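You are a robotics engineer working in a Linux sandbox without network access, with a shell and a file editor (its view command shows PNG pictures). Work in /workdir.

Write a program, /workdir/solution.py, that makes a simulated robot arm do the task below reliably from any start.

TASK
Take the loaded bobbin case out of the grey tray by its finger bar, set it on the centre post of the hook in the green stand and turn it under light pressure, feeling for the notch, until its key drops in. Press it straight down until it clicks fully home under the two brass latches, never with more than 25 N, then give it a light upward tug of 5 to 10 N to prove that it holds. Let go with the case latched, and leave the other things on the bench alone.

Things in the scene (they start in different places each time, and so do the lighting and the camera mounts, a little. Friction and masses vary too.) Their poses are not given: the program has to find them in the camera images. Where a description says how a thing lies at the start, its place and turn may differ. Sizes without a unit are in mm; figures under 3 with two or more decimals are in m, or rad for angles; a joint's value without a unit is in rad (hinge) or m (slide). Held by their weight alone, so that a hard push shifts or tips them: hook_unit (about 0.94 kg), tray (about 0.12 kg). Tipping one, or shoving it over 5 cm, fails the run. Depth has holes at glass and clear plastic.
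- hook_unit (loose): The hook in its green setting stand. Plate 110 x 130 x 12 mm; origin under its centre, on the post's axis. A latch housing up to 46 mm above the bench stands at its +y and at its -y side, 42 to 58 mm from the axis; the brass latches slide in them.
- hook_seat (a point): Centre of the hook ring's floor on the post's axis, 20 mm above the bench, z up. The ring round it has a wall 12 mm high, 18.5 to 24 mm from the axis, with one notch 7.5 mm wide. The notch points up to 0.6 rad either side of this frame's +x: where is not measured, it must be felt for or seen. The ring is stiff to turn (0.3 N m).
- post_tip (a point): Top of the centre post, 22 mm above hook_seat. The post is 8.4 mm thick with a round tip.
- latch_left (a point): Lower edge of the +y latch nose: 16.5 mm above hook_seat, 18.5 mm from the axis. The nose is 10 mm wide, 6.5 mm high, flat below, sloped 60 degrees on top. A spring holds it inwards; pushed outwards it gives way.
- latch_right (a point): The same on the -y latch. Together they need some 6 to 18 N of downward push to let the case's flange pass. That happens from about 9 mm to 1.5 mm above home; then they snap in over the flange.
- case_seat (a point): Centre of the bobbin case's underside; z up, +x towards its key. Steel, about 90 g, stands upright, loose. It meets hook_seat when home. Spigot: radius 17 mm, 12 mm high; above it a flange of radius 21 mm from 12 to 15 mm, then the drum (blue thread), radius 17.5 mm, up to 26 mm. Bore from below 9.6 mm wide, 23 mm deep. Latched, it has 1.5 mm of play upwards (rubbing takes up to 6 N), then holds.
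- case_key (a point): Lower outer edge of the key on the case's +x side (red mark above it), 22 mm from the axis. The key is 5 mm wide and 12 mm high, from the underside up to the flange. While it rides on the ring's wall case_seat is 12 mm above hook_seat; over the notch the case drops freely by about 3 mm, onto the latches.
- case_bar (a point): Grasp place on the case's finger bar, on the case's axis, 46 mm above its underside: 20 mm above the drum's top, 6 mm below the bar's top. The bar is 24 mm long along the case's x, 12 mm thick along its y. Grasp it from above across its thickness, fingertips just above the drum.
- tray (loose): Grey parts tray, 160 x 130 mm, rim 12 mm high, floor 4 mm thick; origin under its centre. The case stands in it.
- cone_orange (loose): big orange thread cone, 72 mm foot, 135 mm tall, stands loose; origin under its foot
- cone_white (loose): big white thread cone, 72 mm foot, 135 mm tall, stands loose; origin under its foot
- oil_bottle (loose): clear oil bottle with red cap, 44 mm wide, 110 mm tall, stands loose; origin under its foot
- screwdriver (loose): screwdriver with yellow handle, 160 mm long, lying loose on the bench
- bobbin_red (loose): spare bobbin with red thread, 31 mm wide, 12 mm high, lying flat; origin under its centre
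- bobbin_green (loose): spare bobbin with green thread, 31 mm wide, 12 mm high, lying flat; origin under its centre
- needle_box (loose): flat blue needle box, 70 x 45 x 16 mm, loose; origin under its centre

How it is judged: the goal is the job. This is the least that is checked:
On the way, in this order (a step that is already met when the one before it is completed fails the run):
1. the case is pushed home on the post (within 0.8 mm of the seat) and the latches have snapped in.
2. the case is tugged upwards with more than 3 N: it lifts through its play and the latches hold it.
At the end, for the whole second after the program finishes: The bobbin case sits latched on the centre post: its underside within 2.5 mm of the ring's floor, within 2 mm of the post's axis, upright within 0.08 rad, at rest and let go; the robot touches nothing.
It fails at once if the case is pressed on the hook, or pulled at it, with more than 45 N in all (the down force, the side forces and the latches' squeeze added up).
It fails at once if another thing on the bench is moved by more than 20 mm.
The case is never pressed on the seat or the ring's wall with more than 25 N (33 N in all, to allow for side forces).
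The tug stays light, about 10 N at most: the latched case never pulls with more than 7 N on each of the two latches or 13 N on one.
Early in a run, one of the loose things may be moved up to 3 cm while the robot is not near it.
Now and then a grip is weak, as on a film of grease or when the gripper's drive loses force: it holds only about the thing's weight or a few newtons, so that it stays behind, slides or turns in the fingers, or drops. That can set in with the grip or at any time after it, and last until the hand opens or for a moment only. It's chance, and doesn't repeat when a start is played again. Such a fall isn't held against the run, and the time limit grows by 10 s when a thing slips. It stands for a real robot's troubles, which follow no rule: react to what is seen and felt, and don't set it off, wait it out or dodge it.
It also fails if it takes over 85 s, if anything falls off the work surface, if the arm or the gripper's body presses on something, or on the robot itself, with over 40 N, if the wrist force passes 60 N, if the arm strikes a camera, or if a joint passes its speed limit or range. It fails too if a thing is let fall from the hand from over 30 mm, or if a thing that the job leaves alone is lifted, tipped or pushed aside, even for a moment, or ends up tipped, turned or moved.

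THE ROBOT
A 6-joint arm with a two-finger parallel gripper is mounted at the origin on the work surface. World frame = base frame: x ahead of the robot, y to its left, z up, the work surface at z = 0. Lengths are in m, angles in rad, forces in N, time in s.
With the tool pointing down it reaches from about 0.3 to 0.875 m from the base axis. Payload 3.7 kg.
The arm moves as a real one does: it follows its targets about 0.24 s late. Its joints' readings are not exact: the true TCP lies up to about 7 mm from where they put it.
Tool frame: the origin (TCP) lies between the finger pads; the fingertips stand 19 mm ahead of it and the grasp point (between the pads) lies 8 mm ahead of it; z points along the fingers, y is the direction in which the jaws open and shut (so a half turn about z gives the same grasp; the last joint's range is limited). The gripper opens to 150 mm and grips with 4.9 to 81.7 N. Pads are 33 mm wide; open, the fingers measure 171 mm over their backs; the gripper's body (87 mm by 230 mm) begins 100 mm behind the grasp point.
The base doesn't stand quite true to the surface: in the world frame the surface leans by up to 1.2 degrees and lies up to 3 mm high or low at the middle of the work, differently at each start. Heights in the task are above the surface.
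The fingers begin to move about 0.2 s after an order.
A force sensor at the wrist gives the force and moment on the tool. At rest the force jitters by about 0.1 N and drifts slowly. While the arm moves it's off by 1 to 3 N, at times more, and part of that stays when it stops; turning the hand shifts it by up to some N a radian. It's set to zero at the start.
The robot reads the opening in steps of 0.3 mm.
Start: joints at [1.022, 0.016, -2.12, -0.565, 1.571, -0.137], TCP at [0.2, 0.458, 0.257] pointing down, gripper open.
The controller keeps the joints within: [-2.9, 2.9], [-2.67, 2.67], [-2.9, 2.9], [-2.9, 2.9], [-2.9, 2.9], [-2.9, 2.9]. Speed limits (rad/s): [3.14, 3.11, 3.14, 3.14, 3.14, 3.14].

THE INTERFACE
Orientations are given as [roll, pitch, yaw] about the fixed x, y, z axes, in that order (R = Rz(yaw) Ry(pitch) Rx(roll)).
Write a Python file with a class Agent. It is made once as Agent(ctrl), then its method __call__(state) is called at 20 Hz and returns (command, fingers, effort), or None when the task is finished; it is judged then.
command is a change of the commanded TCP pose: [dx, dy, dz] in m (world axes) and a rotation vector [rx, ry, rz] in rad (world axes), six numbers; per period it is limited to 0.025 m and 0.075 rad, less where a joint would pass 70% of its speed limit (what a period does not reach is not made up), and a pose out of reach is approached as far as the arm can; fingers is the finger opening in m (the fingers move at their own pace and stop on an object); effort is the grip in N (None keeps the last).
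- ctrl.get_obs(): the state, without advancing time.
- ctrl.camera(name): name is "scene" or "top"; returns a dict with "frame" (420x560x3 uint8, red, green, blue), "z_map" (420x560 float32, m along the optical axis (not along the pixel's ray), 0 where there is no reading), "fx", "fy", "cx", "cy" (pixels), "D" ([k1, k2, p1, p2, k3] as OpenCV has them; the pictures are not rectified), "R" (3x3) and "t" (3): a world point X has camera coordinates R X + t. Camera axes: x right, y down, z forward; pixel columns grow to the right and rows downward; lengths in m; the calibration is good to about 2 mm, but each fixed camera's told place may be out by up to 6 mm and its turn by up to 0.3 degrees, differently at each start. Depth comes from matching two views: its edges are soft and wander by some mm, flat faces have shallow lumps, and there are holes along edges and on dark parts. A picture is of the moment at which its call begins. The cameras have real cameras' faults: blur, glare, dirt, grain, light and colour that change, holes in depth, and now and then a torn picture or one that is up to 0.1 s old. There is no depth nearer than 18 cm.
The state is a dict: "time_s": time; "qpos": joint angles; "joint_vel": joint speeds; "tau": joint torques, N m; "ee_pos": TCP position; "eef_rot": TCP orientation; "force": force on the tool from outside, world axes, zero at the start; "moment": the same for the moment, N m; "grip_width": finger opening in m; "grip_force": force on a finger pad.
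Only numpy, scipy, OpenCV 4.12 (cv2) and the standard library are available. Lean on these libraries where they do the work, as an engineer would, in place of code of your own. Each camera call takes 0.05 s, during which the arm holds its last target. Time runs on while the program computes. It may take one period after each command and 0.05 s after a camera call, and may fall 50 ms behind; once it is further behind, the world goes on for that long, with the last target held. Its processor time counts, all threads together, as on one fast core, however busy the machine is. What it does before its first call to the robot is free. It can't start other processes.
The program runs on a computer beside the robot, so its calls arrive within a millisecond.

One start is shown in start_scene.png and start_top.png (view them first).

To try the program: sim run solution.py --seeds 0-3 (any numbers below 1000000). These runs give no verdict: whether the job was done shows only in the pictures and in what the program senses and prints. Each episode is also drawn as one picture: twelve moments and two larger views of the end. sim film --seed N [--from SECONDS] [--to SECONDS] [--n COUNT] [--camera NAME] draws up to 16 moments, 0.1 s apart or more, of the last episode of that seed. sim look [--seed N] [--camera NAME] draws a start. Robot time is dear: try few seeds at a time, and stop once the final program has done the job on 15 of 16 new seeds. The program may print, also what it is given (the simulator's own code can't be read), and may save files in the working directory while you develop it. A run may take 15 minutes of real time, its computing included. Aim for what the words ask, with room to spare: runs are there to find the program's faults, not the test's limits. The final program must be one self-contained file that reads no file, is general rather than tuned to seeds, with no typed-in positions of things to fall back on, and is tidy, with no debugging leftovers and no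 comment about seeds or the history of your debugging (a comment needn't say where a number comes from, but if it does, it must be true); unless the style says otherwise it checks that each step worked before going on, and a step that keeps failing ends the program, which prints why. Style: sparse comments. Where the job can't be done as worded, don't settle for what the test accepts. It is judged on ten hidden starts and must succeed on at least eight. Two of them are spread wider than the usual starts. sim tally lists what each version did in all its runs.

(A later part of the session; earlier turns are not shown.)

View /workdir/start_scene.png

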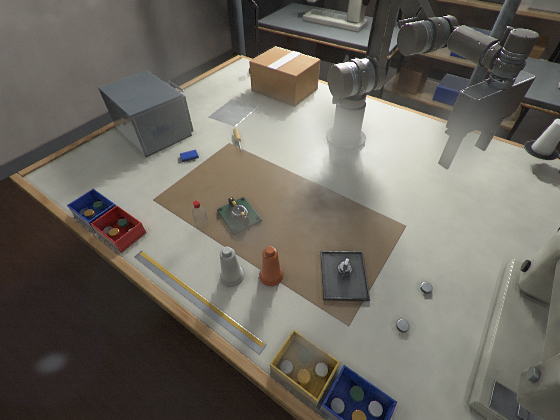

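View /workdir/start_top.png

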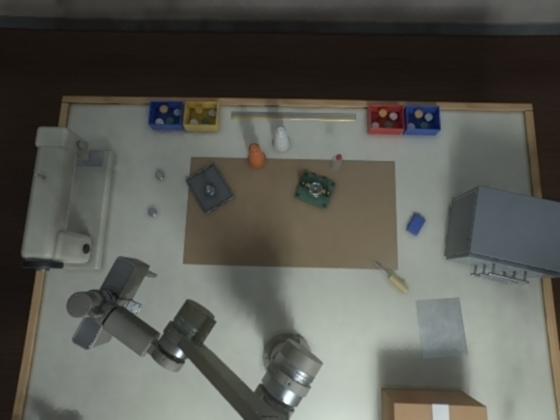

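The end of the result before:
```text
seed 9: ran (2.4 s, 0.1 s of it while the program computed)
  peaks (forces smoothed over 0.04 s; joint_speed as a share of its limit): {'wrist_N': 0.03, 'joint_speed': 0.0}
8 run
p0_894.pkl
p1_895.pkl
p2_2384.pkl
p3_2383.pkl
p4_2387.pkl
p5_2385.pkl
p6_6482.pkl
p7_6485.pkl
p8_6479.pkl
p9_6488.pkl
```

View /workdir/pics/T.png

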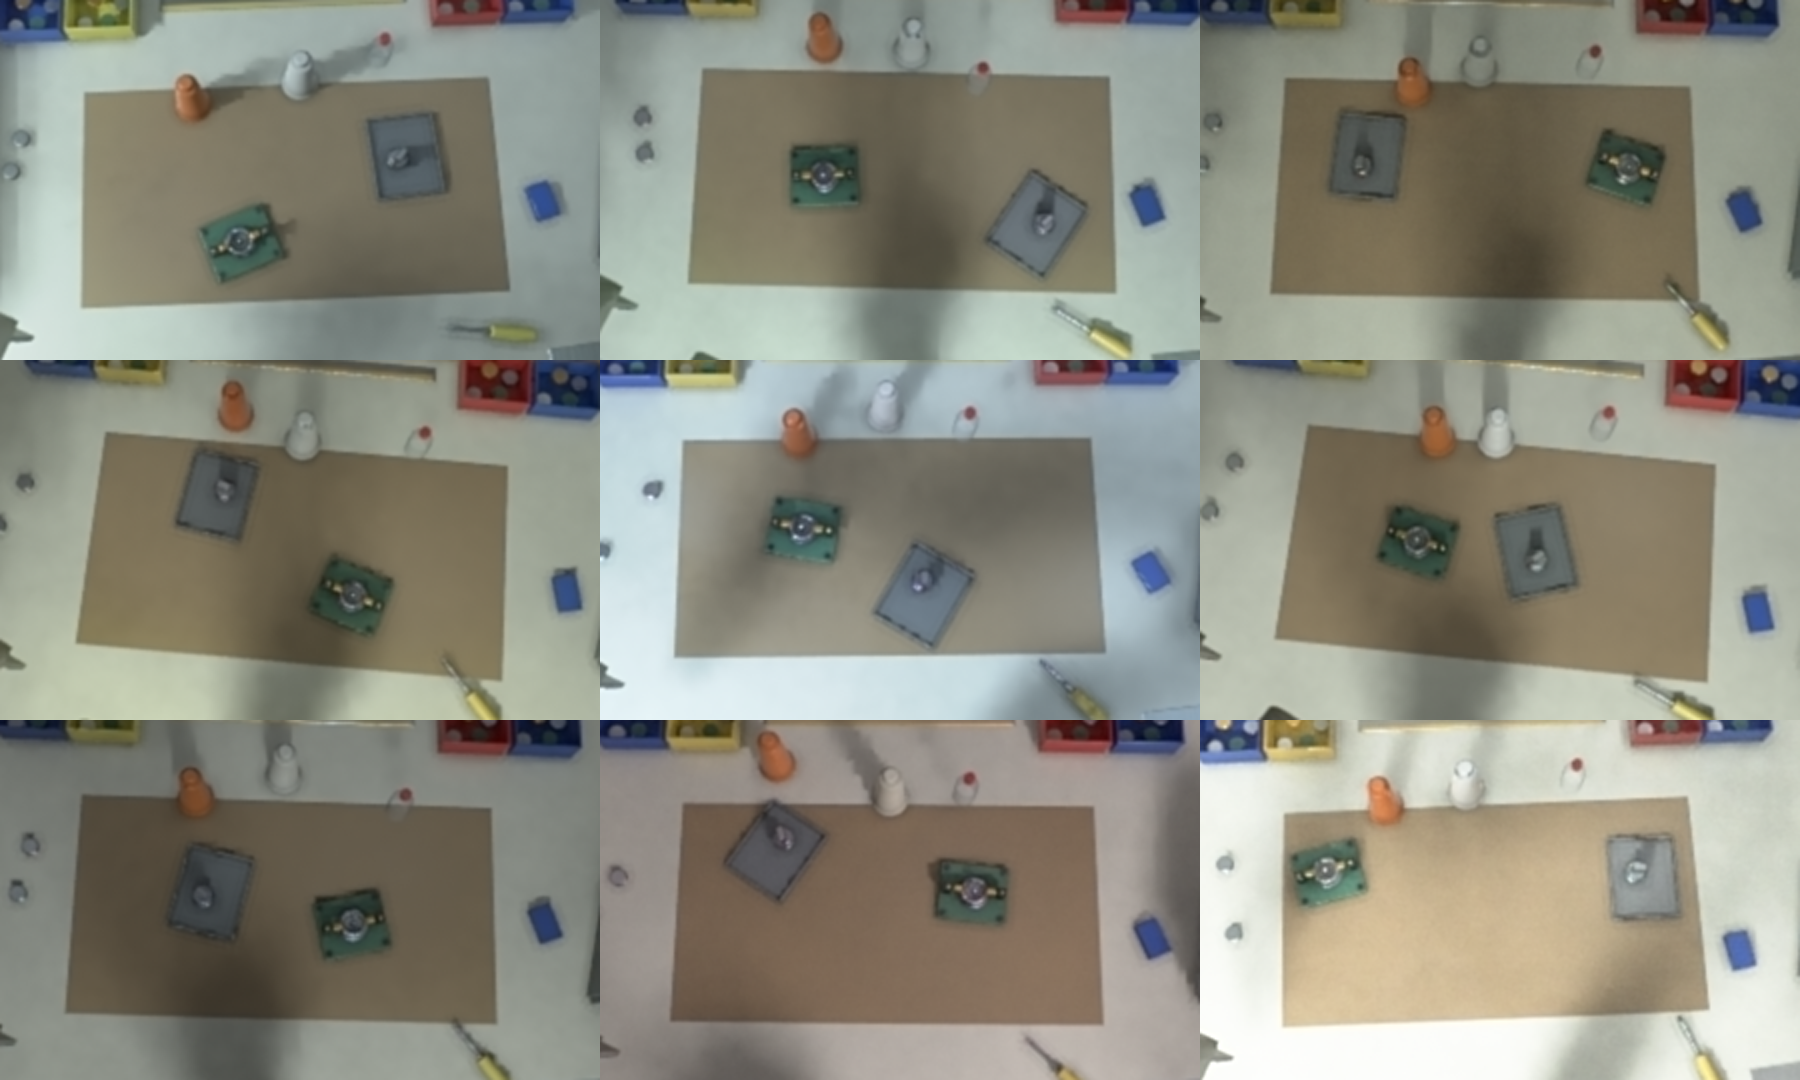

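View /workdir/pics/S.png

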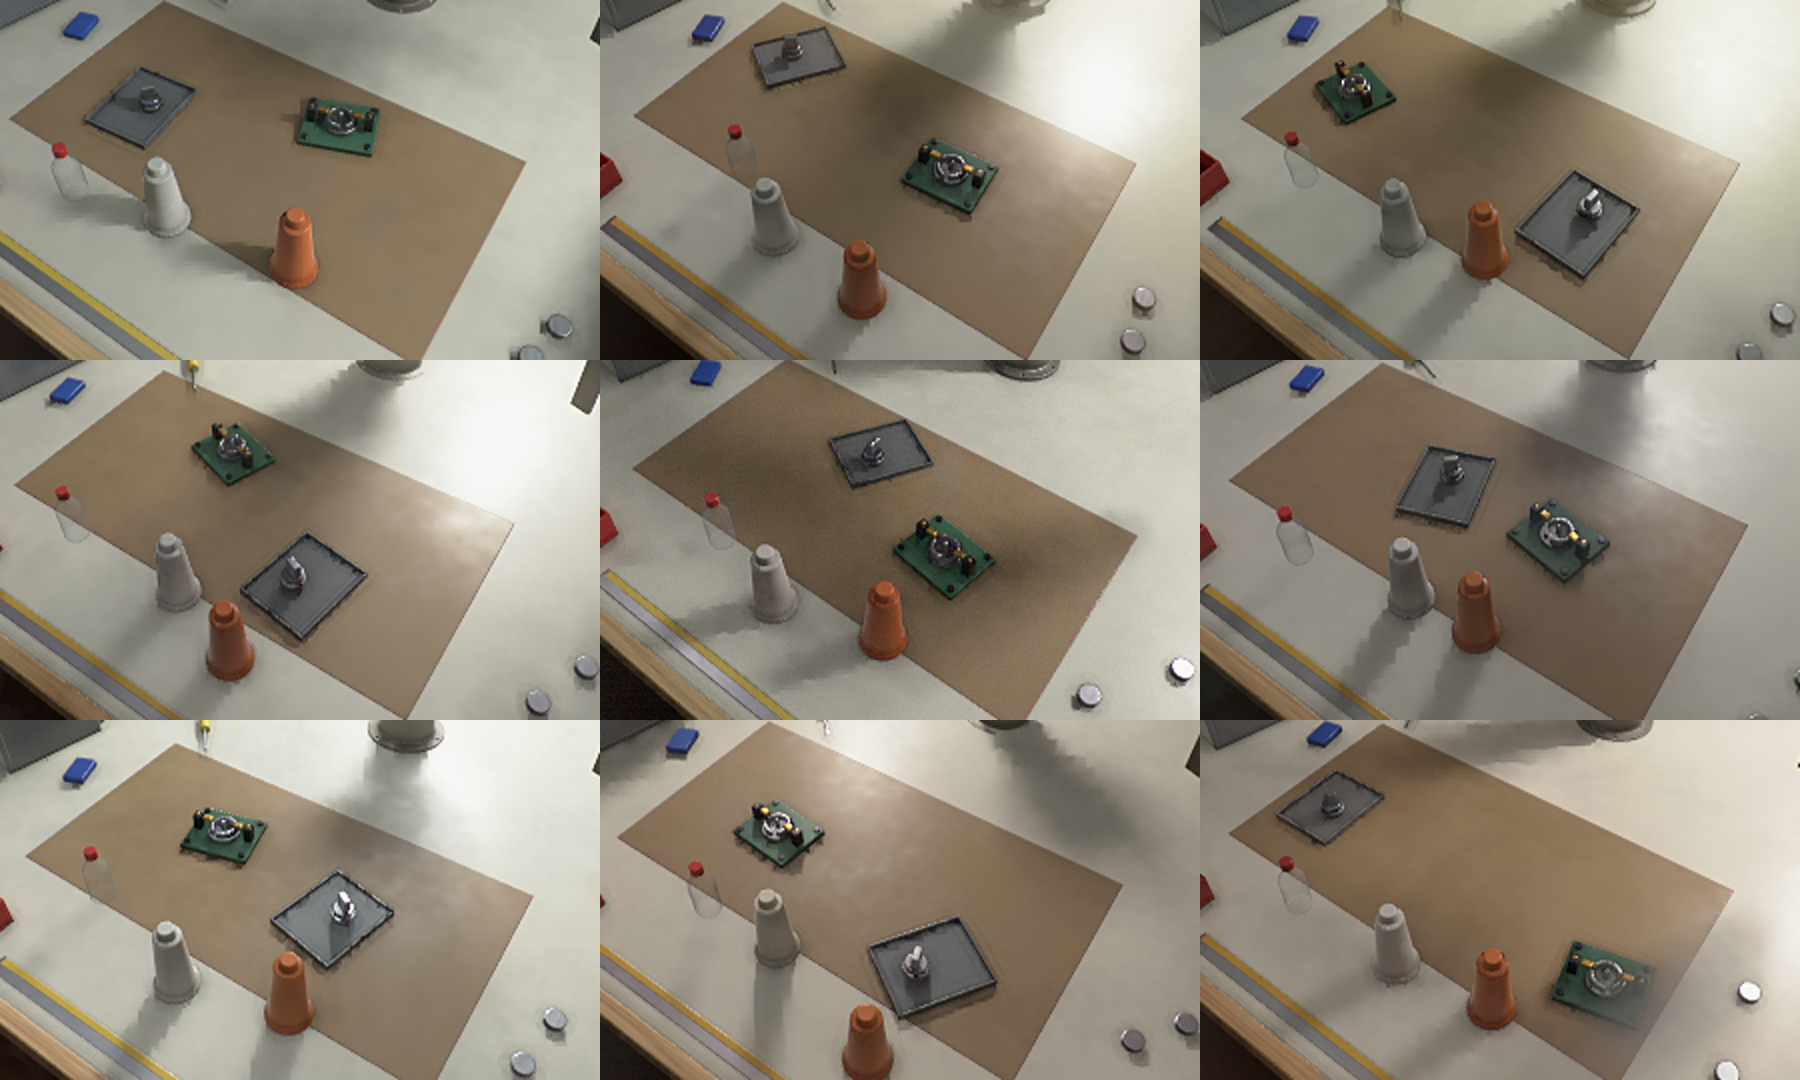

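```bash
cd /workdir; cat > vis0.py <<'E'
import numpy as np, pickle, cv2, glob, warnings
warnings.simplefilter('ignore')
def cloud(L):
    c=L[0]
    z=np.array([x['z_map'] for x in L]); z[z==0]=np.nan
    K=np.array([[c['fx'],0,c['cx']],[0,c['fy'],c['cy']],[0,0,1]])
    uv=np.stack(np.meshgrid(np.arange(560.),np.arange(420.)),-1).reshape(-1,1,2)
    r=np.dstack([cv2.undistortPoints(uv,K,c['D']).reshape(420,560,2),np.ones((420,560))])
    P=(r*np.nanmean(z,0)[...,None]-c['t'])@c['R']
    m=(P[...,0]>.3)&(P[...,0]<.8)&(abs(P[...,1])<.45)&(abs(P[...,2])<.02)
    Q=P[m]; A=np.c_[Q[:,:2],np.ones(len(Q))]; k=np.ones(len(Q),bool)
    for t in(.006,.004,.003,.003):
        p=np.linalg.lstsq(A[k],Q[k,2],rcond=None)[0]; k=abs(A@p-Q[:,2])<t
    H=P[...,2]-(P[...,:2]@p[:2]+p[2])
    return P,H,p,np.std((A@p-Q[:,2])[k])
if __name__=='__main__':
  rows=[]
  for f in sorted(glob.glob('data/p*.pkl')):
    st,fr=pickle.load(open(f,'rb')); row=[]
    for n in('top','scene'):
        P,H,p,sd=cloud(fr[n]); print(f,n,p.round(4),round(p@[.55,0,1],4),sd.round(4))
        im=np.mean([x['frame'] for x in fr[n]],0).astype(np.uint8)
        if n=='top':
            h=np.nan_to_num(H); m=(P[...,0]>.3)&(P[...,0]<.72)&(abs(P[...,1])<.42)
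            b=cv2.GaussianBlur(h,(0,0),1.5); mx=cv2.dilate(h,np.ones((25,25)))
            ring=cv2.blur(h,(25,25))
            sc=np.where(m&(mx<.065),b-3*ring,-1); v,u=np.unravel_index(sc.argmax(),sc.shape); X=P[v,u].copy(); X[2]-=.02
        c=fr[n][0];q=c['R']@X+c['t'];u=int(q[0]/q[2]*c['fx']+c['cx']);v=int(q[1]/q[2]*c['fy']+c['cy'])
        r=13
        cm=cv2.applyColorMap((np.clip((np.nan_to_num(H)+.005)/.07,0,1)*255).astype(np.uint8),cv2.COLORMAP_TURBO); cm[np.isnan(H)]=0
        row+=[cv2.resize(cm[v-r:v+r,u-r:u+r],(234,234),interpolation=cv2.INTER_NEAREST),cv2.resize(im[v-r:v+r,u-r:u+r,::-1],(234,234),interpolation=cv2.INTER_CUBIC)]
    rows.append(np.hstack(row))
  cv2.imwrite('pics/z.png',np.hstack([np.vstack(rows[:5]),np.vstack(rows[5:])]))
E
python3 vis0.py
```

View /workdir/pics/z.png

```text
data/p0_894.pkl top [-0.0031  0.0126  0.0083] 0.0066 0.0015
data/p0_894.pkl scene [-0.0068  0.0152  0.0118] 0.0081 0.0013
data/p1_895.pkl top [-0.0185  0.0041  0.0047] -0.0055 0.0015
data/p1_895.pkl scene [-0.0168  0.0014  0.0009] -0.0084 0.0013
data/p2_2384.pkl top [ 0.0184  0.0016 -0.0076] 0.0026 0.0014
data/p2_2384.pkl scene [ 0.0198  0.0038 -0.0128] -0.0019 0.0013
data/p3_2383.pkl top [0.0075 0.0148 0.0011] 0.0052 0.0015
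data/p3_2383.pkl scene [ 0.0023  0.019  -0.0079] -0.0067 0.0013
data/p4_2387.pkl top [-0.0143 -0.003   0.0038] -0.0041 0.0014
data/p4_2387.pkl scene [-0.0168 -0.0022  0.019 ] 0.0098 0.0013
data/p5_2385.pkl top [-0.0019  0.0175 -0.0044] -0.0054 0.0015
data/p5_2385.pkl scene [-0.0045  0.0154  0.0077] 0.0052 0.0013
data/p6_6482.pkl top [ 0.0127  0.0156 -0.0061] 0.0009 0.0014
data/p6_6482.pkl scene [ 0.0045  0.0169 -0.0012] 0.0013 0.0013
data/p7_6485.pkl top [-0.0074 -0.0007  0.0035] -0.0006 0.0015
data/p7_6485.pkl scene [-0.0056 -0.006   0.0028] -0.0003 0.0013
data/p8_6479.pkl top [-0.0145 -0.001   0.0119] 0.004 0.0014
data/p8_6479.pkl scene [-0.0124  0.0036  0.01  ] 0.0032 0.0013
data/p9_6488.pkl top [-0.0136 -0.0081  0.0069] -0.0006 0.0014
data/p9_6488.pkl scene [-0.0124 -0.0033  0.0068] -0.0 0.0013
```

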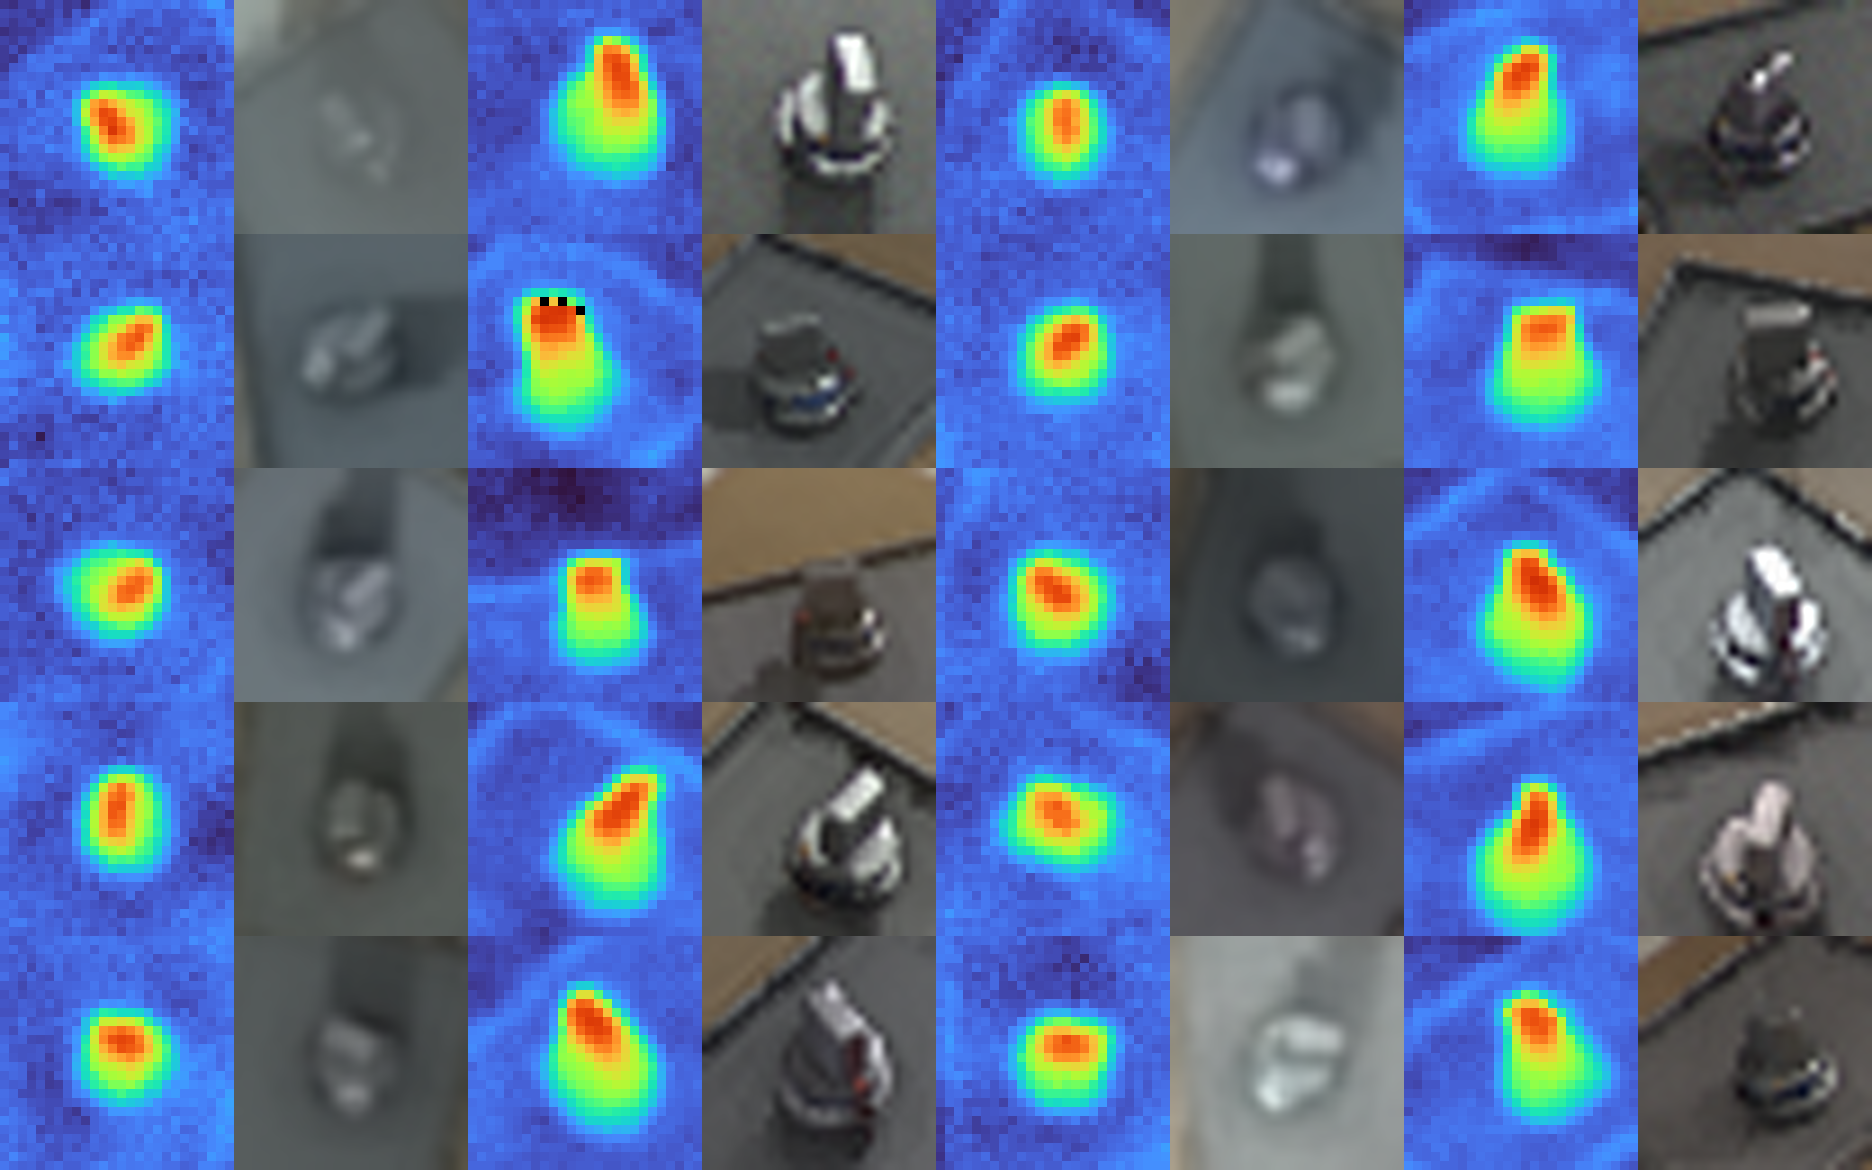

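```bash
cd /workdir; cat > vis.py <<'E'
import cv2
import numpy as np
from scipy.optimize import least_squares
from scipy.spatial.transform import Rotation

cv2.setNumThreads(1)
MM = 1e-3

def cyl(r, z0, z1, label):
    return ("cyl", np.array([r, r, z0]) * MM, np.array([r, r, z1]) * MM, label)

def box(x0, x1, y0, y1, z0, z1, label):
    return ("box", np.array([x0, y0, z0]) * MM, np.array([x1, y1, z1]) * MM, label)

CASE = [cyl(17.5, 0, 26, 1), cyl(21, 12, 15, 1), box(-12, 12, -6, 6, 26, 52, 1)]
HOOK = [box(-55, 55, -65, 65, 0, 12, 1), cyl(24, 12, 29, 2),
        box(-8, 8, 42, 58, 12, 46, 3), box(-8, 8, -58, -42, 12, 46, 3),
        box(-5, 5, 20, 42, 36.5, 43, 4), box(-5, 5, -42, -20, 36.5, 43, 4)]

def rot_z(a):
    return Rotation.from_rotvec([0, 0, a]).as_matrix()

def cast(shape, origin, rays):
    d = [np.where(abs(rays[..., i]) < 1e-6, 1e-6, rays[..., i]) for i in range(3)]
    depth = np.full(d[0].shape, np.inf)
    labels = np.zeros(d[0].shape, int)
    for kind, lo, hi, label in shape:
        near, far = -np.inf, np.inf
        for i in ((2,) if kind == "cyl" else (0, 1, 2)):
            a, b = (lo[i] - origin[i]) / d[i], (hi[i] - origin[i]) / d[i]
            near, far = np.maximum(near, np.minimum(a, b)), np.minimum(far, np.maximum(a, b))
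        if kind == "cyl":
            a = d[0] ** 2 + d[1] ** 2
            b = origin[0] * d[0] + origin[1] * d[1]
            root = np.sqrt(np.maximum(b * b - a * (origin[:2] @ origin[:2] - hi[0] ** 2), 0))
            near, far = np.maximum(near, (-b - root) / a), np.minimum(far, (-b + root) / a)
        hit = (near < far) & (near < depth)
        depth[hit], labels[hit] = near[hit], label
    return depth, labels

RAYS = {}
class View:
    def __init__(self, shots):
        c = shots[0]
        self.R, self.t, self.D = c["R"], c["t"], c["D"]
        self.K = np.array([[c["fx"], 0, c["cx"]], [0, c["fy"], c["cy"]], [0, 0, 1]])
        self.eye = -self.R.T @ self.t
        h, w = c["z_map"].shape
        m = cv2.initInverseRectificationMap(self.K, self.D, np.eye(3), np.eye(3), (w, h), cv2.CV_32FC2)[0]
        self.rays = (np.dstack([m, np.ones((h, w), np.float32)]) @ self.R.astype(np.float32))
        count = sum((s["z_map"] > 0).astype(np.float32) for s in shots)
        self.depth = np.where(count >= len(shots) / 2, sum(s["z_map"] for s in shots) / np.maximum(count, 1), np.nan)
        self.rgb = sum(s["frame"].astype(np.float32) for s in shots) / len(shots)
        self.points = self.eye.astype(np.float32) + self.rays * self.depth[..., None]
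        p = self.points[::3, ::3].reshape(-1, 3)
        p = p[(p[:, 0] > .25) & (p[:, 0] < .85) & (abs(p[:, 1]) < .5) & (abs(p[:, 2]) < .035)].astype(float)
        A, keep = np.c_[p[:, :2], np.ones(len(p))], slice(None)
        for tol in (.008, .005, .003, .003, .003):
            self.plane = np.linalg.lstsq(A[keep], p[keep, 2], rcond=None)[0]
            keep = abs(A @ self.plane - p[:, 2]) < tol
        n = np.array([-self.plane[0], -self.plane[1], 1])
        self.normal = n / np.linalg.norm(n)
        self.tilt = Rotation.from_rotvec(np.cross([0, 0, 1], self.normal)).as_matrix()
        self.height = self.points[..., 2] - self.points[..., :2] @ self.plane[:2] - self.plane[2]

    def on_bench(self, xy, h=0.0):
        return np.array([xy[0], xy[1], self.plane @ [xy[0], xy[1], 1]]) + h * self.normal

    def pixel(self, X):
        q = np.atleast_2d(X) @ self.R.T + self.t
        return cv2.projectPoints(q, np.zeros(3), np.zeros(3), self.K, self.D)[0].reshape(-1, 2)

    def window(self, centre, radius):
        u, v = np.round(self.pixel(centre)[0]).astype(int)
        r = int(radius * self.K[0, 0] / (self.R[2] @ centre + self.t[2])) + 1
        return np.s_[max(v - r, 0):v + r + 1, max(u - r, 0):u + r + 1]

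    def fine_rays(self, win, n):
        r = self.rays[max(win[0].start-1,0):win[0].stop+1, max(win[1].start-1,0):win[1].stop+1]
        return cv2.resize(r, None, fx=n, fy=n, interpolation=cv2.INTER_LINEAR)[n:-n, n:-n].astype(float)

    def plan(self, image, lo, size, cell):
        "orthographic bench map"
        gx, gy = np.meshgrid(lo[0] + cell * np.arange(size[0]), lo[1] + cell * np.arange(size[1]), indexing="ij")
        X = np.dstack([gx, gy, self.plane[0] * gx + self.plane[1] * gy + self.plane[2]])
        uv = self.pixel(X.reshape(-1, 3)).reshape(*gx.shape, 2).astype(np.float32)
        return cv2.remap(image, uv, None, cv2.INTER_LINEAR)

def soften(img, n, sigma):
    img = cv2.GaussianBlur(img.astype(np.float32), (0, 0), sigma * n)
    return cv2.resize(img, None, fx=1 / n, fy=1 / n, interpolation=cv2.INTER_AREA)

def gauss_newton(residual, x, steps, rounds, scale):
    x = np.array(x, float)
    for _ in range(rounds):
        r = residual(x)
        J = np.stack([(residual(x + d) - residual(x - d)) / 2 for d in np.diag(steps)], 1)
        w = 1 / (1 + (r / scale) ** 2)
        dx = np.linalg.lstsq(J * np.sqrt(w)[:, None], -r * np.sqrt(w), rcond=None)[0]
        x += np.clip(dx, -4, 4) * steps
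        if abs(dx).max() < .1: break
    return x, np.mean(np.log1p((residual(x) / scale) ** 2))

def depth_residual(view, shape, xy, radius, floor, sigma=1.0, n=2):
    win = view.window(view.on_bench(xy, .025), radius)
    rays, seen = view.fine_rays(win, n), view.depth[win]
    ok = np.isfinite(seen)
    def res(p, img=False):
        R = view.tilt @ rot_z(p[2])
        o, d = (view.eye - view.on_bench(p[:2], floor + p[3])) @ R, rays @ R
        z = np.minimum(cast(shape, o, d)[0], -o[2] / d[..., 2])
        z = soften(z, n, sigma)
        return z-seen if img else (z - seen)[ok]
    return res

def colour_residual(view, shape, xy, radius, sigma=.8, n=2):
    win = view.window(view.on_bench(xy, .02), radius)
    rays, rgb = view.fine_rays(win, n), view.rgb[win]
    seen = (rgb / (rgb.sum(2, keepdims=True) + 30)).reshape(-1, 3)
    kinds = range(max(s[3] for s in shape) + 1)
    def res(p, img=False):
        R = view.tilt @ rot_z(p[2])
        lab = cast(shape, (view.eye - view.on_bench(p[:2])) @ R, rays @ R)[1]
        A = np.stack([soften(lab == k, n, sigma).ravel() for k in kinds], 1)
        m = A @ np.linalg.lstsq(A, seen, rcond=None)[0]
        return (m.reshape(rgb.shape),seen.reshape(rgb.shape)) if img else (m - seen).ravel()
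    return res

def disc(r):
    k = int(np.ceil(r))
    m = (np.hypot(*np.mgrid[-k:k + 1, -k:k + 1]) <= r).astype(np.float32)
    return m

def ring_mean(img, r0, r1):
    k = int(np.ceil(r1)); d = np.hypot(*np.mgrid[-k:k + 1, -k:k + 1])
    m = ((d >= r0) & (d <= r1)).astype(np.float32)
    return cv2.filter2D(img, -1, m / m.sum())

def spot(view):
    px = (view.eye[2]) / view.K[0, 0] / MM
    h = np.clip(np.nan_to_num(view.height, nan=.1), -.02, .12).astype(np.float32) / MM
    p = view.points
    reach = np.hypot(p[..., 0], p[..., 1])
    inside = (reach > .25) & (reach < .9) & (p[..., 0] > .15)
    def misfit(r0, r1, want): return np.sqrt(np.maximum(ring_mean((h - want) ** 2, r0 / px, r1 / px), 0))
    cost = misfit(0, 7, 47) + misfit(13, 18, 26) + 2*misfit(30, 42, 5)
    cost[~inside] = np.inf
    i = np.unravel_index(cost.argmin(), cost.shape)
    c2=cost.copy(); c2[i[0]-12:i[0]+12,i[1]-12:i[1]+12]=np.inf
    r, g, b = np.moveaxis(view.rgb, 2, 0)
    green = np.clip((g - (r+b)/2) / (r + g + b + 30), -.1, .1)*(g>np.maximum(r,b))*(h>5)*(h<25)
    score = ring_mean(green.astype(np.float32), 28 / px, 58 / px)*100 - .2*misfit(0, 22, 29)
    score[~inside] = -np.inf
    j = np.unravel_index(score.argmax(), score.shape)
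    s2=score.copy(); s2[j[0]-25:j[0]+25,j[1]-25:j[1]+25]=-np.inf
    return p[i][:2], p[j][:2], np.round([cost[i],c2.min(),score[j],s2.max()],1)
E
cat > t1.py <<'E'
from vis import *
import pickle,glob,time
np.set_printoptions(suppress=True,precision=1,linewidth=160)
out=[];res={}
for f in sorted(glob.glob('data/p*.pkl')):
    st,fr=pickle.load(open(f,'rb'))
    t=time.process_time(); V={n:View(fr[n][:6]) for n in fr}; t1=time.process_time()
    c,h,q=spot(V['top']); print(f,c*1e3,h*1e3,q,t1-t,time.process_time()-t1)
    row=[]
    for n,v in V.items():
        t=time.process_time()
        cc=c
        if n=='scene':
            m=(np.linalg.norm(v.points[...,:2]-c,axis=2)<.035)&(v.height>.03); cc=v.points[m][:,:2].mean(0)
        r=depth_residual(v,CASE,cc,.045,.004)
        S=[1e-3,1e-3,.1,1e-3]
        p,_=gauss_newton(r,[*cc,0,0],S,2,.004)
        y=min(np.arange(0,np.pi,np.pi/6),key=lambda a:np.sum(r([p[0],p[1],a,p[3]])**2))
        p,e=gauss_newton(r,[p[0],p[1],y,p[3]],S,5,.004)
        es=[np.mean(np.log1p((depth_residual(v,CASE,cc,.045,.004,s)(p)/.004)**2))*100 for s in(.6,.8,1,1.2,1.4,1.6)]
        print('  case',n,p*[1e3,1e3,57.3,1e3],round(e,2),np.array(es),round(time.process_time()-t,2)); t=time.process_time()
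        res[f,n,'case']=p
        r2=depth_residual(v,HOOK,h,.095,0)
        y=min(np.arange(-1.5,1.6,.3),key=lambda a:np.sum(r2([*h,a,0])**2))
        p,e=gauss_newton(r2,[*h,y,0],[1e-3,1e-3,.03,1e-3],8,.004)
        r3=colour_residual(v,HOOK,p[:2],.095)
        p2,e2=gauss_newton(r3,p[:3],[1e-3,1e-3,.02],6,.02)
        res[f,n,'hook']=p2
        print('  hook',n,p*[1e3,1e3,57.3,1e3],round(e,2),(p2-p[:3])*[1e3,1e3,57.3],round(e2,2),round(time.process_time()-t,2))
        a,b=r3(p2,True)
        for im in(a,b): row.append(cv2.resize(np.clip((im[...,::-1]-.3)*900+128,0,255).astype(np.uint8),(200,200)))
    out.append(np.hstack(row))
pickle.dump(res,open('data/res.pk','wb'))
cv2.imwrite('pics/z.png',np.hstack([np.vstack(out[:5]),np.vstack(out[5:])]))
E
OMP_NUM_THREADS=1 python3 t1.py
```

View /workdir/pics/z.png

```text
data/p0_894.pkl [485.9 353.9] [ 468.2 -150.8] [17.4 32.6  3.7 -2.1] 0.11268800700000003 0.11588925499999991
  case scene [479.5 359.5  40.5  -1.7] 0.22 [25.  22.8 22.5 24.3 27.8 32. ] 0.03
  hook scene [ 462.4 -150.3  -22.3    0.1] 0.29 [ 0.6  0.8 -0.7] 0.36 0.11
  case top [490.3 359.8  36.9  -1.2] 0.21 [24.9 22.  20.5 21.2 23.3 26.2] 0.02
  hook top [ 470.5 -150.7  -22.6   -0.7] 0.28 [0.8 1.  0.3] 0.12 0.11
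data/p1_895.pkl [ 570.3 -195.9] [423.8 103.9] [13.7 36.   4.8 -2.1] 0.17977294200000005 0.11485113200000008
  case scene [ 577.2 -208.4   92.9   -0.2] 0.36 [40.6 37.4 36.3 37.4 40.5 44.9] 0.02
  hook scene [429.4  99.8  20.1  -0.4] 0.29 [ 0.1 -0.8  0.5] 0.46 0.12
  case top [ 573.5 -198.   135.7   -0.9] 0.2 [24.5 21.5 19.7 19.9 21.7 24.3] 0.02
  hook top [425.6 109.   20.1  -0.1] 0.31 [0.3 0.2 0.2] 0.11 0.1
data/p2_2384.pkl [ 446.9 -265.1] [524.7 147.4] [15.7 41.7  4.9 -2.1] 0.17484711100000006 0.11778855500000018
  case scene [ 452.  -261.5  132.6   -2.1] 0.5 [52.1 48.5 49.9 56.1 64.  72.2] 0.02
  hook scene [530.7 151.9   4.1  -0.2] 0.27 [-0.6 -0.6  0.4] 0.37 0.14
  case top [ 449.6 -266.3  126.    -1.6] 0.22 [25.8 23.5 22.  21.7 22.9 25.1] 0.02
  hook top [527.2 145.7   4.5  -0.6] 0.27 [ 0.8 -0.3 -1.3] 0.14 0.12
data/p3_2383.pkl [567.8 236.1] [ 573.  -255.2] [17.4 37.   3.9 -1.8] 0.10796608699999988 0.11655872299999981
  case scene [559.6 244.1  -4.7  -1.5] 0.3 [32.7 30.8 30.4 31.7 34.3 37.5] 0.03
  hook scene [ 568.7 -260.3  -17.5    0.2] 0.33 [-1.5 -0.4 -2. ] 0.44 0.12
  case top [571.2 238.9  -8.3  -1.3] 0.26 [29.8 27.1 26.1 27.2 29.9 33.4] 0.02
  hook top [ 575.5 -265.1  -19.2    0.3] 0.33 [0.5 0.6 0.6] 0.13 0.13
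data/p4_2387.pkl [632.2 142. ] [ 449.4 -105.7] [16.8 39.3  5.2 -2.2] 0.11259661900000006 0.12933285700000008
  case scene [636.7 150.9  68.6  -1.3] 0.28 [30.3 28.9 28.5 29.4 31.5 34.6] 0.03
  hook scene [ 454.6 -104.5  -17.8   -0. ] 0.4 [ 0.  -1.6 -1.8] 0.34 0.13
  case top [635.3 145.7  68.2  -0.3] 0.23 [29.7 25.8 23.3 23.4 26.  29.7] 0.01
  hook top [ 449.8 -108.1  -21.9    0.5] 0.25 [-0.5 -0.7  2.2] 0.17 0.11
data/p5_2385.pkl [455.7 -59.4] [553.3 161.8] [16.1 35.5  3.3 -2.2] 0.0951856470000001 0.11327268999999962
  case scene [464.7 -63.2   2.6  -0.2] 0.3 [34.  30.2 29.8 32.9 38.1 44.1] 0.02
  hook scene [563.3 161.3  -9.1  -0.2] 0.36 [ 0.  -0.4 -0.7] 0.59 0.15
  case top [458.7 -57.7  -7.2  -1.6] 0.25 [27.4 25.8 24.7 24.6 25.4 27.1] 0.02
  hook top [558.1 160.1 -10.5  -0.3] 0.28 [0.8 1.7 0.7] 0.12 0.13
data/p6_6482.pkl [512.5 -71.3] [521.7 151.3] [13.9 36.1  4.8 -2. ] 0.08819054599999987 0.11399076899999994
  case scene [509.6 -64.4 134.7  -0.6] 0.35 [38.7 36.1 35.5 37.3 41.6 47.6] 0.02
  hook scene [522.2 158.5 -13.4   0.3] 0.25 [ 0.   0.7 -0.2] 0.27 0.14
  case top [515.8 -72.  148.3  -0.3] 0.18 [22.4 19.8 18.2 18.4 20.  22.3] 0.02
  hook top [525.5 155.4 -12.    0.4] 0.25 [ 0.1 -0.9 -0.4] 0.13 0.12
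data/p7_6485.pkl [541.8 149.2] [ 498.1 -125.9] [16.1 35.8  4.  -2. ] 0.10199958599999981 0.11470085699999988
  case scene [550.3 153.1  66.5  -0.4] 0.33 [34.1 32.1 32.5 35.2 39.4 44.4] 0.03
  hook scene [ 504.1 -126.7   11.9   -0.1] 0.37 [0.2 0.4 1. ] 0.31 0.12
  case top [545.5 150.9  56.4  -0.4] 0.22 [26.3 23.3 21.7 22.  23.7 26.3] 0.02
  hook top [ 499.  -129.5   14.2    0.2] 0.26 [ 0.3  0.9 -0.9] 0.16 0.1
data/p8_6479.pkl [662.8 194.4] [ 561.2 -160.4] [14.4 37.9  2.  -2.1] 0.08858802800000021 0.11576713600000055
  case scene [670.5 200.8  20.6  -1.1] 0.21 [22.5 21.  21.  22.5 24.9 28. ] 0.03
  hook scene [ 571.5 -159.7   -4.4    0. ] 0.28 [ 0.6  0.8 -2.2] 0.33 0.13
  case top [663.8 194.7  62.9  -0. ] 0.32 [38.9 35.5 32.5 30.7 31.  33.1] 0.02
  hook top [ 564.  -161.4   -4.8    0.4] 0.27 [ 0.3 -0.3 -0.4] 0.14 0.09
data/p9_6488.pkl [ 592.7 -273.3] [621.7 307.6] [16.8 37.1  4.1 -2.1] 0.0903179310000004 0.11262811300000042
  case scene [ 588.  -271.9   88.5   -0.4] 0.33 [39.2 34.9 33.3 35.9 40.4 45.7] 0.02
  hook scene [612.3 313.9  13.4   0.2] 0.22 [-0.8  1.3 -1.3] 0.43 0.21
  case top [ 593.4 -277.4   86.4   -1.5] 0.26 [32.3 28.6 26.  25.  26.2 29.4] 0.01
  hook top [620.8 311.6  14.4   0.1] 0.27 [-0.   0.5 -1.6] 0.2 0.11
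```

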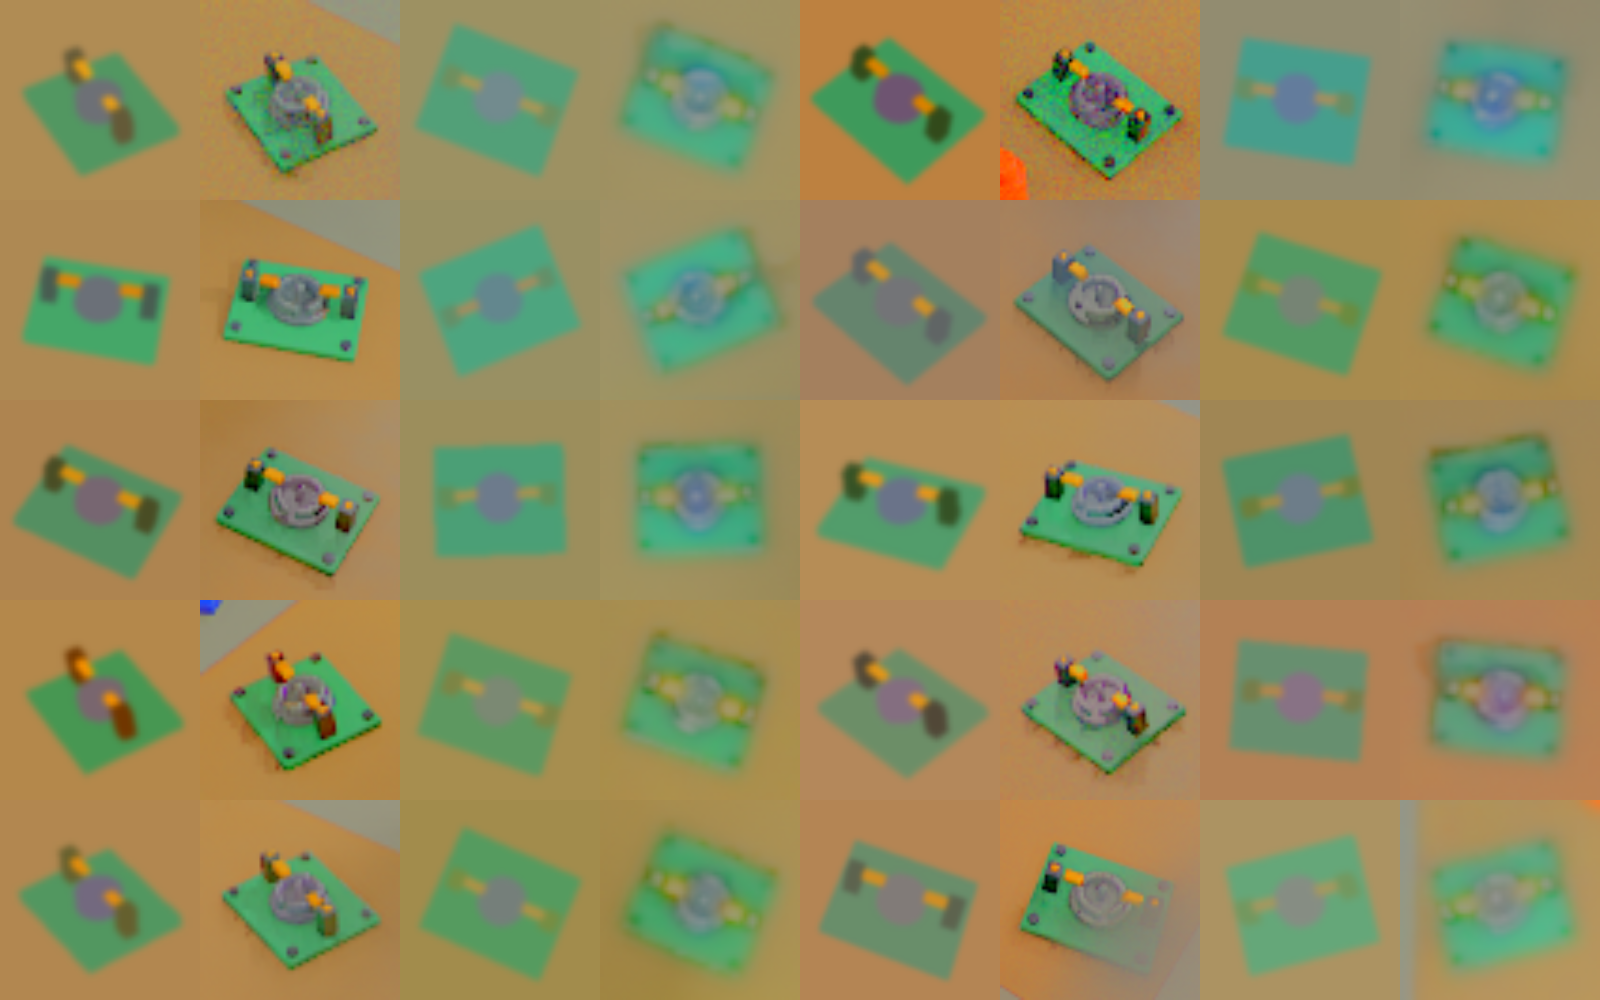

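```bash
cd /workdir; cat vis.py > exp1.py; cat >> exp1.py <<'E'

import pickle
class Agent:
    def __init__(s, ctrl):
        s.c=ctrl; s.log=[]; s.pics={}; s.g=None; s.open=.15; s.eff=30; s.tag=''
    def __call__(s, st):
        s.st=st
        if s.g is None:
            s.p=st['ee_pos'].copy(); s.R=Rotation.from_euler('xyz',st['eef_rot']); s.yaw=st['eef_rot'][2]; s.tilt=np.eye(3); s.g=s.run()
        s.log.append(dict(st,cmd=s.p.copy(),yaw=s.yaw,tag=s.tag))
        try: p,yaw=next(s.g)
        except StopIteration:
            pickle.dump((s.log,s.pics),open('data/e1.pk','wb')); return None
        R=Rotation.from_matrix(s.tilt@rot_z(yaw)@np.diag([1,-1,-1]))
        c=np.r_[p-s.p,(R*s.R.inv()).as_rotvec()]
        s.p,s.R,s.yaw=np.array(p),R,yaw
        return c,s.open,s.eff
    def move(s,p,yaw,T):
        p0,y0=s.p.copy(),s.yaw; n=int(T*20)
        for i in range(1,n+1):
            u=i/n;u=u*u*(3-2*u); yield p0+(p-p0)*u,y0+(yaw-y0)*u
    def wait(s,T):
        for i in range(int(T*20)): yield s.p,s.yaw
    def look(s,name):
        fr={n:[s.c.camera(n) for i in range(6)] for n in('scene','top')}
        s.pics[name]=(s.c.get_obs(),fr); return {n:View(fr[n]) for n in fr}
    def creep(s,v,lim,dist):
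        f0=s.st['force'].copy()
        for i in range(int(dist/v*20)):
            if s.st['force'][2]-f0[2]>lim: break
            yield s.p-[0,0,v/20],s.yaw
    def run(s):
        V=s.look('start'); c,h,_=spot(V['top']); C=[];H=[]
        for v in V.values():
            r=depth_residual(v,CASE,c,.05,.004);S=[1e-3,1e-3,.1,1e-3]
            p,_=gauss_newton(r,[*c,0,0],S,5,.004)
            y=min(np.arange(-1.5,1.5,np.pi/6),key=lambda a:np.sum(r([p[0],p[1],a,p[3]])**2))
            C.append(gauss_newton(r,[p[0],p[1],y,p[3]],S,5,.004)[0])
            H.append(gauss_newton(depth_residual(v,HOOK,h,.095,0),[*h,0,0],[1e-3,1e-3,.03,1e-3],10,.004)[0])
        print(C,H); c=np.mean(C,0);h=np.mean(H,0); v=V['top']
        pl=np.mean([v.plane[:2] for v in V.values()],0)
        B=lambda q,z:np.array([q[0],q[1],pl@(q[:2]-[.55,0])+z])
        s.tilt=Rotation.from_rotvec([pl[1],-pl[0],0]).as_matrix()
        s.open=.044; s.tag='go'
        yield from s.move(B(c,.2),c[2],2); yield from s.move(B(c,.105),c[2],1); yield from s.wait(.8)
        s.look('hover'); s.tag='down'
        yield from s.move(B(c,.058),c[2],1.2); yield from s.wait(.6)
        s.look('around'); s.tag='close'; s.open=0
        yield from s.wait(1.5); s.tag='press'; z0=s.p.copy()
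        yield from s.creep(.002,6,.004); yield from s.wait(1.); s.tag='lift'
        yield from s.move(z0+[0,0,.07],c[2],1.2); yield from s.wait(.6)
        s.look('lifted'); s.tag='carry'
        yield from s.move(B(h,.125),h[2],2.5); yield from s.wait(.8)
        s.look('overhook');s.tag='turn'
        yield from s.move(s.p,h[2]+.7,1.); yield from s.wait(.6)
        s.look('overhook2')
        yield from s.move(s.p,h[2]-.7,3.); yield from s.wait(.6)
        s.tag='approach'
        yield from s.move(B(h,.103),h[2],1.); yield from s.wait(.6); s.tag='touch'
        yield from s.creep(.005,2,.024); yield from s.wait(1.)
        s.look('touch')
        yield from s.move(s.p+[0,0,.003],h[2],.5); yield from s.wait(.8)
E
sim run exp1.py --seeds 0; cat > plot.py <<'E'
import numpy as np, cv2
def plot(t,panels,fn,W=1700,H=190,tags=None):
    ims=[]
    for name,Y in panels:
        Y=np.array(Y,float).reshape(len(t),-1); im=np.full((H,W,3),255,np.uint8)
        lo,hi=np.nanmin(Y),np.nanmax(Y); hi+=1e-9; X=(60+(t-t[0])/(t[-1]-t[0])*(W-70)).astype(int)
        for g in np.linspace(lo,hi,5):
            y=int(H-12-(g-lo)/(hi-lo)*(H-26)); cv2.line(im,(60,y),(W,y),(225,)*3); cv2.putText(im,'%.3g'%g,(0,y+4),0,.4,(0,0,0))
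        for s in range(int(t[0])+1,int(t[-1])+1):
            x=int(60+(s-t[0])/(t[-1]-t[0])*(W-70)); cv2.line(im,(x,0),(x,H),(225,)*3); cv2.putText(im,str(s),(x,H-1),0,.35,(0,0,0))
        for k in range(Y.shape[1]):
            cv2.polylines(im,[np.c_[X,(H-12-(Y[:,k]-lo)/(hi-lo)*(H-26))].astype(np.int32)],False,[(0,0,220),(0,160,0),(220,0,0),(0,0,0)][k],1,cv2.LINE_AA)
        cv2.putText(im,name,(70,12),0,.5,(0,0,0))
        if tags is not None and not ims:
            k=0
            for i in range(len(t)):
                if i==0 or tags[i]!=tags[i-1]: cv2.putText(im,tags[i],(X[i],28+14*(k%4)),0,.45,(150,0,150)); k+=1
        ims.append(im)
    cv2.imwrite(fn,np.vstack(ims))
E
cat > a1.py <<'E'
import pickle,numpy as np
from plot import *
L,P=pickle.load(open('data/e1.pk','rb')); g=lambda k:np.array([l[k] for l in L]); t=g('time_s')
plot(t,[('z',g('ee_pos')[:,2]*1e3),('cmd-pos',np.clip((g('cmd')-g('ee_pos'))*1e3,-2,2)),('F',g('force')),('M',g('moment')),('yaw',np.c_[g('yaw'),g('eef_rot')[:,2]]),('w',np.c_[np.minimum(g('grip_width')*1e3,50),g('grip_force')])],'pics/a.png',tags=g('tag'))
np.set_printoptions(suppress=True,precision=3,linewidth=160)
for l in L:
    if l['tag'] in('press',): print(round(l['time_s'],2),l['tag'],l['cmd'][2:]*1e3,l['ee_pos']*1e3,l['force'],l['moment'])
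for l in L[-75:]: print(round(l['time_s'],2),l['tag'],l['cmd'][2:]*1e3,l['ee_pos']*1e3,l['force'],l['moment'])
E
python3 a1.py
```

View /workdir/pics/a.png

```text
seed 0: stopped at 29.60 s: the program stopped with an error, or used up its computing time (29.6 s, 1.35 s of it while the program computed)
  peaks (forces smoothed over 0.04 s; joint_speed as a share of its limit): {'wrist_N': 9.07, 'joint_speed': 0.31}
  printed:
    Traceback (most recent call last):
      File "/workdir/exp1.py", line 167, in __call__
        try: p,yaw=next(s.g)
                   ~~~~^^^^^
    StopIteration
    
    During handling of the above exception, another exception occurred:
    
    Traceback (most recent call last):
      File "/workdir/exp1.py", line 169, in __call__
        pickle.dump((s.log,s.pics),open('data/e1.pk','wb')); return None
        ~~~~~~~~~~~^^^^^^^^^^^^^^^^^^^^^^^^^^^^^^^^^^^^^^^^
    OSError: [Errno 27] File too large
    [array([ 0.47996167,  0.3592169 ,  0.65300313, -0.00116305]), array([ 0.49042318,  0.35972228,  0.6660671 , -0.00108322])] [array([ 4.62791864e-01, -1.50078007e-01, -3.81489219e-01,  1.31121734e-05]), array([ 0.47077067, -0.15076474, -0.37918232, -0.00091797])]
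seed 0 drawn, picture: /workdir/pics/film_11_0.png
1 run
Traceback (most recent call last):
  File "/workdir/a1.py", line 3, in <module>
    L,P=pickle.load(open('data/e1.pk','rb')); g=lambda k:np.array([l[k] for l in L]); t=g('time_s')
        ~~~~~~~~~~~^^^^^^^^^^^^^^^^^^^^^^^^^
_pickle.UnpicklingError: pickle data was truncated
```

```text
The path /workdir/pics/a.png does not exist. Please provide a valid path.
```

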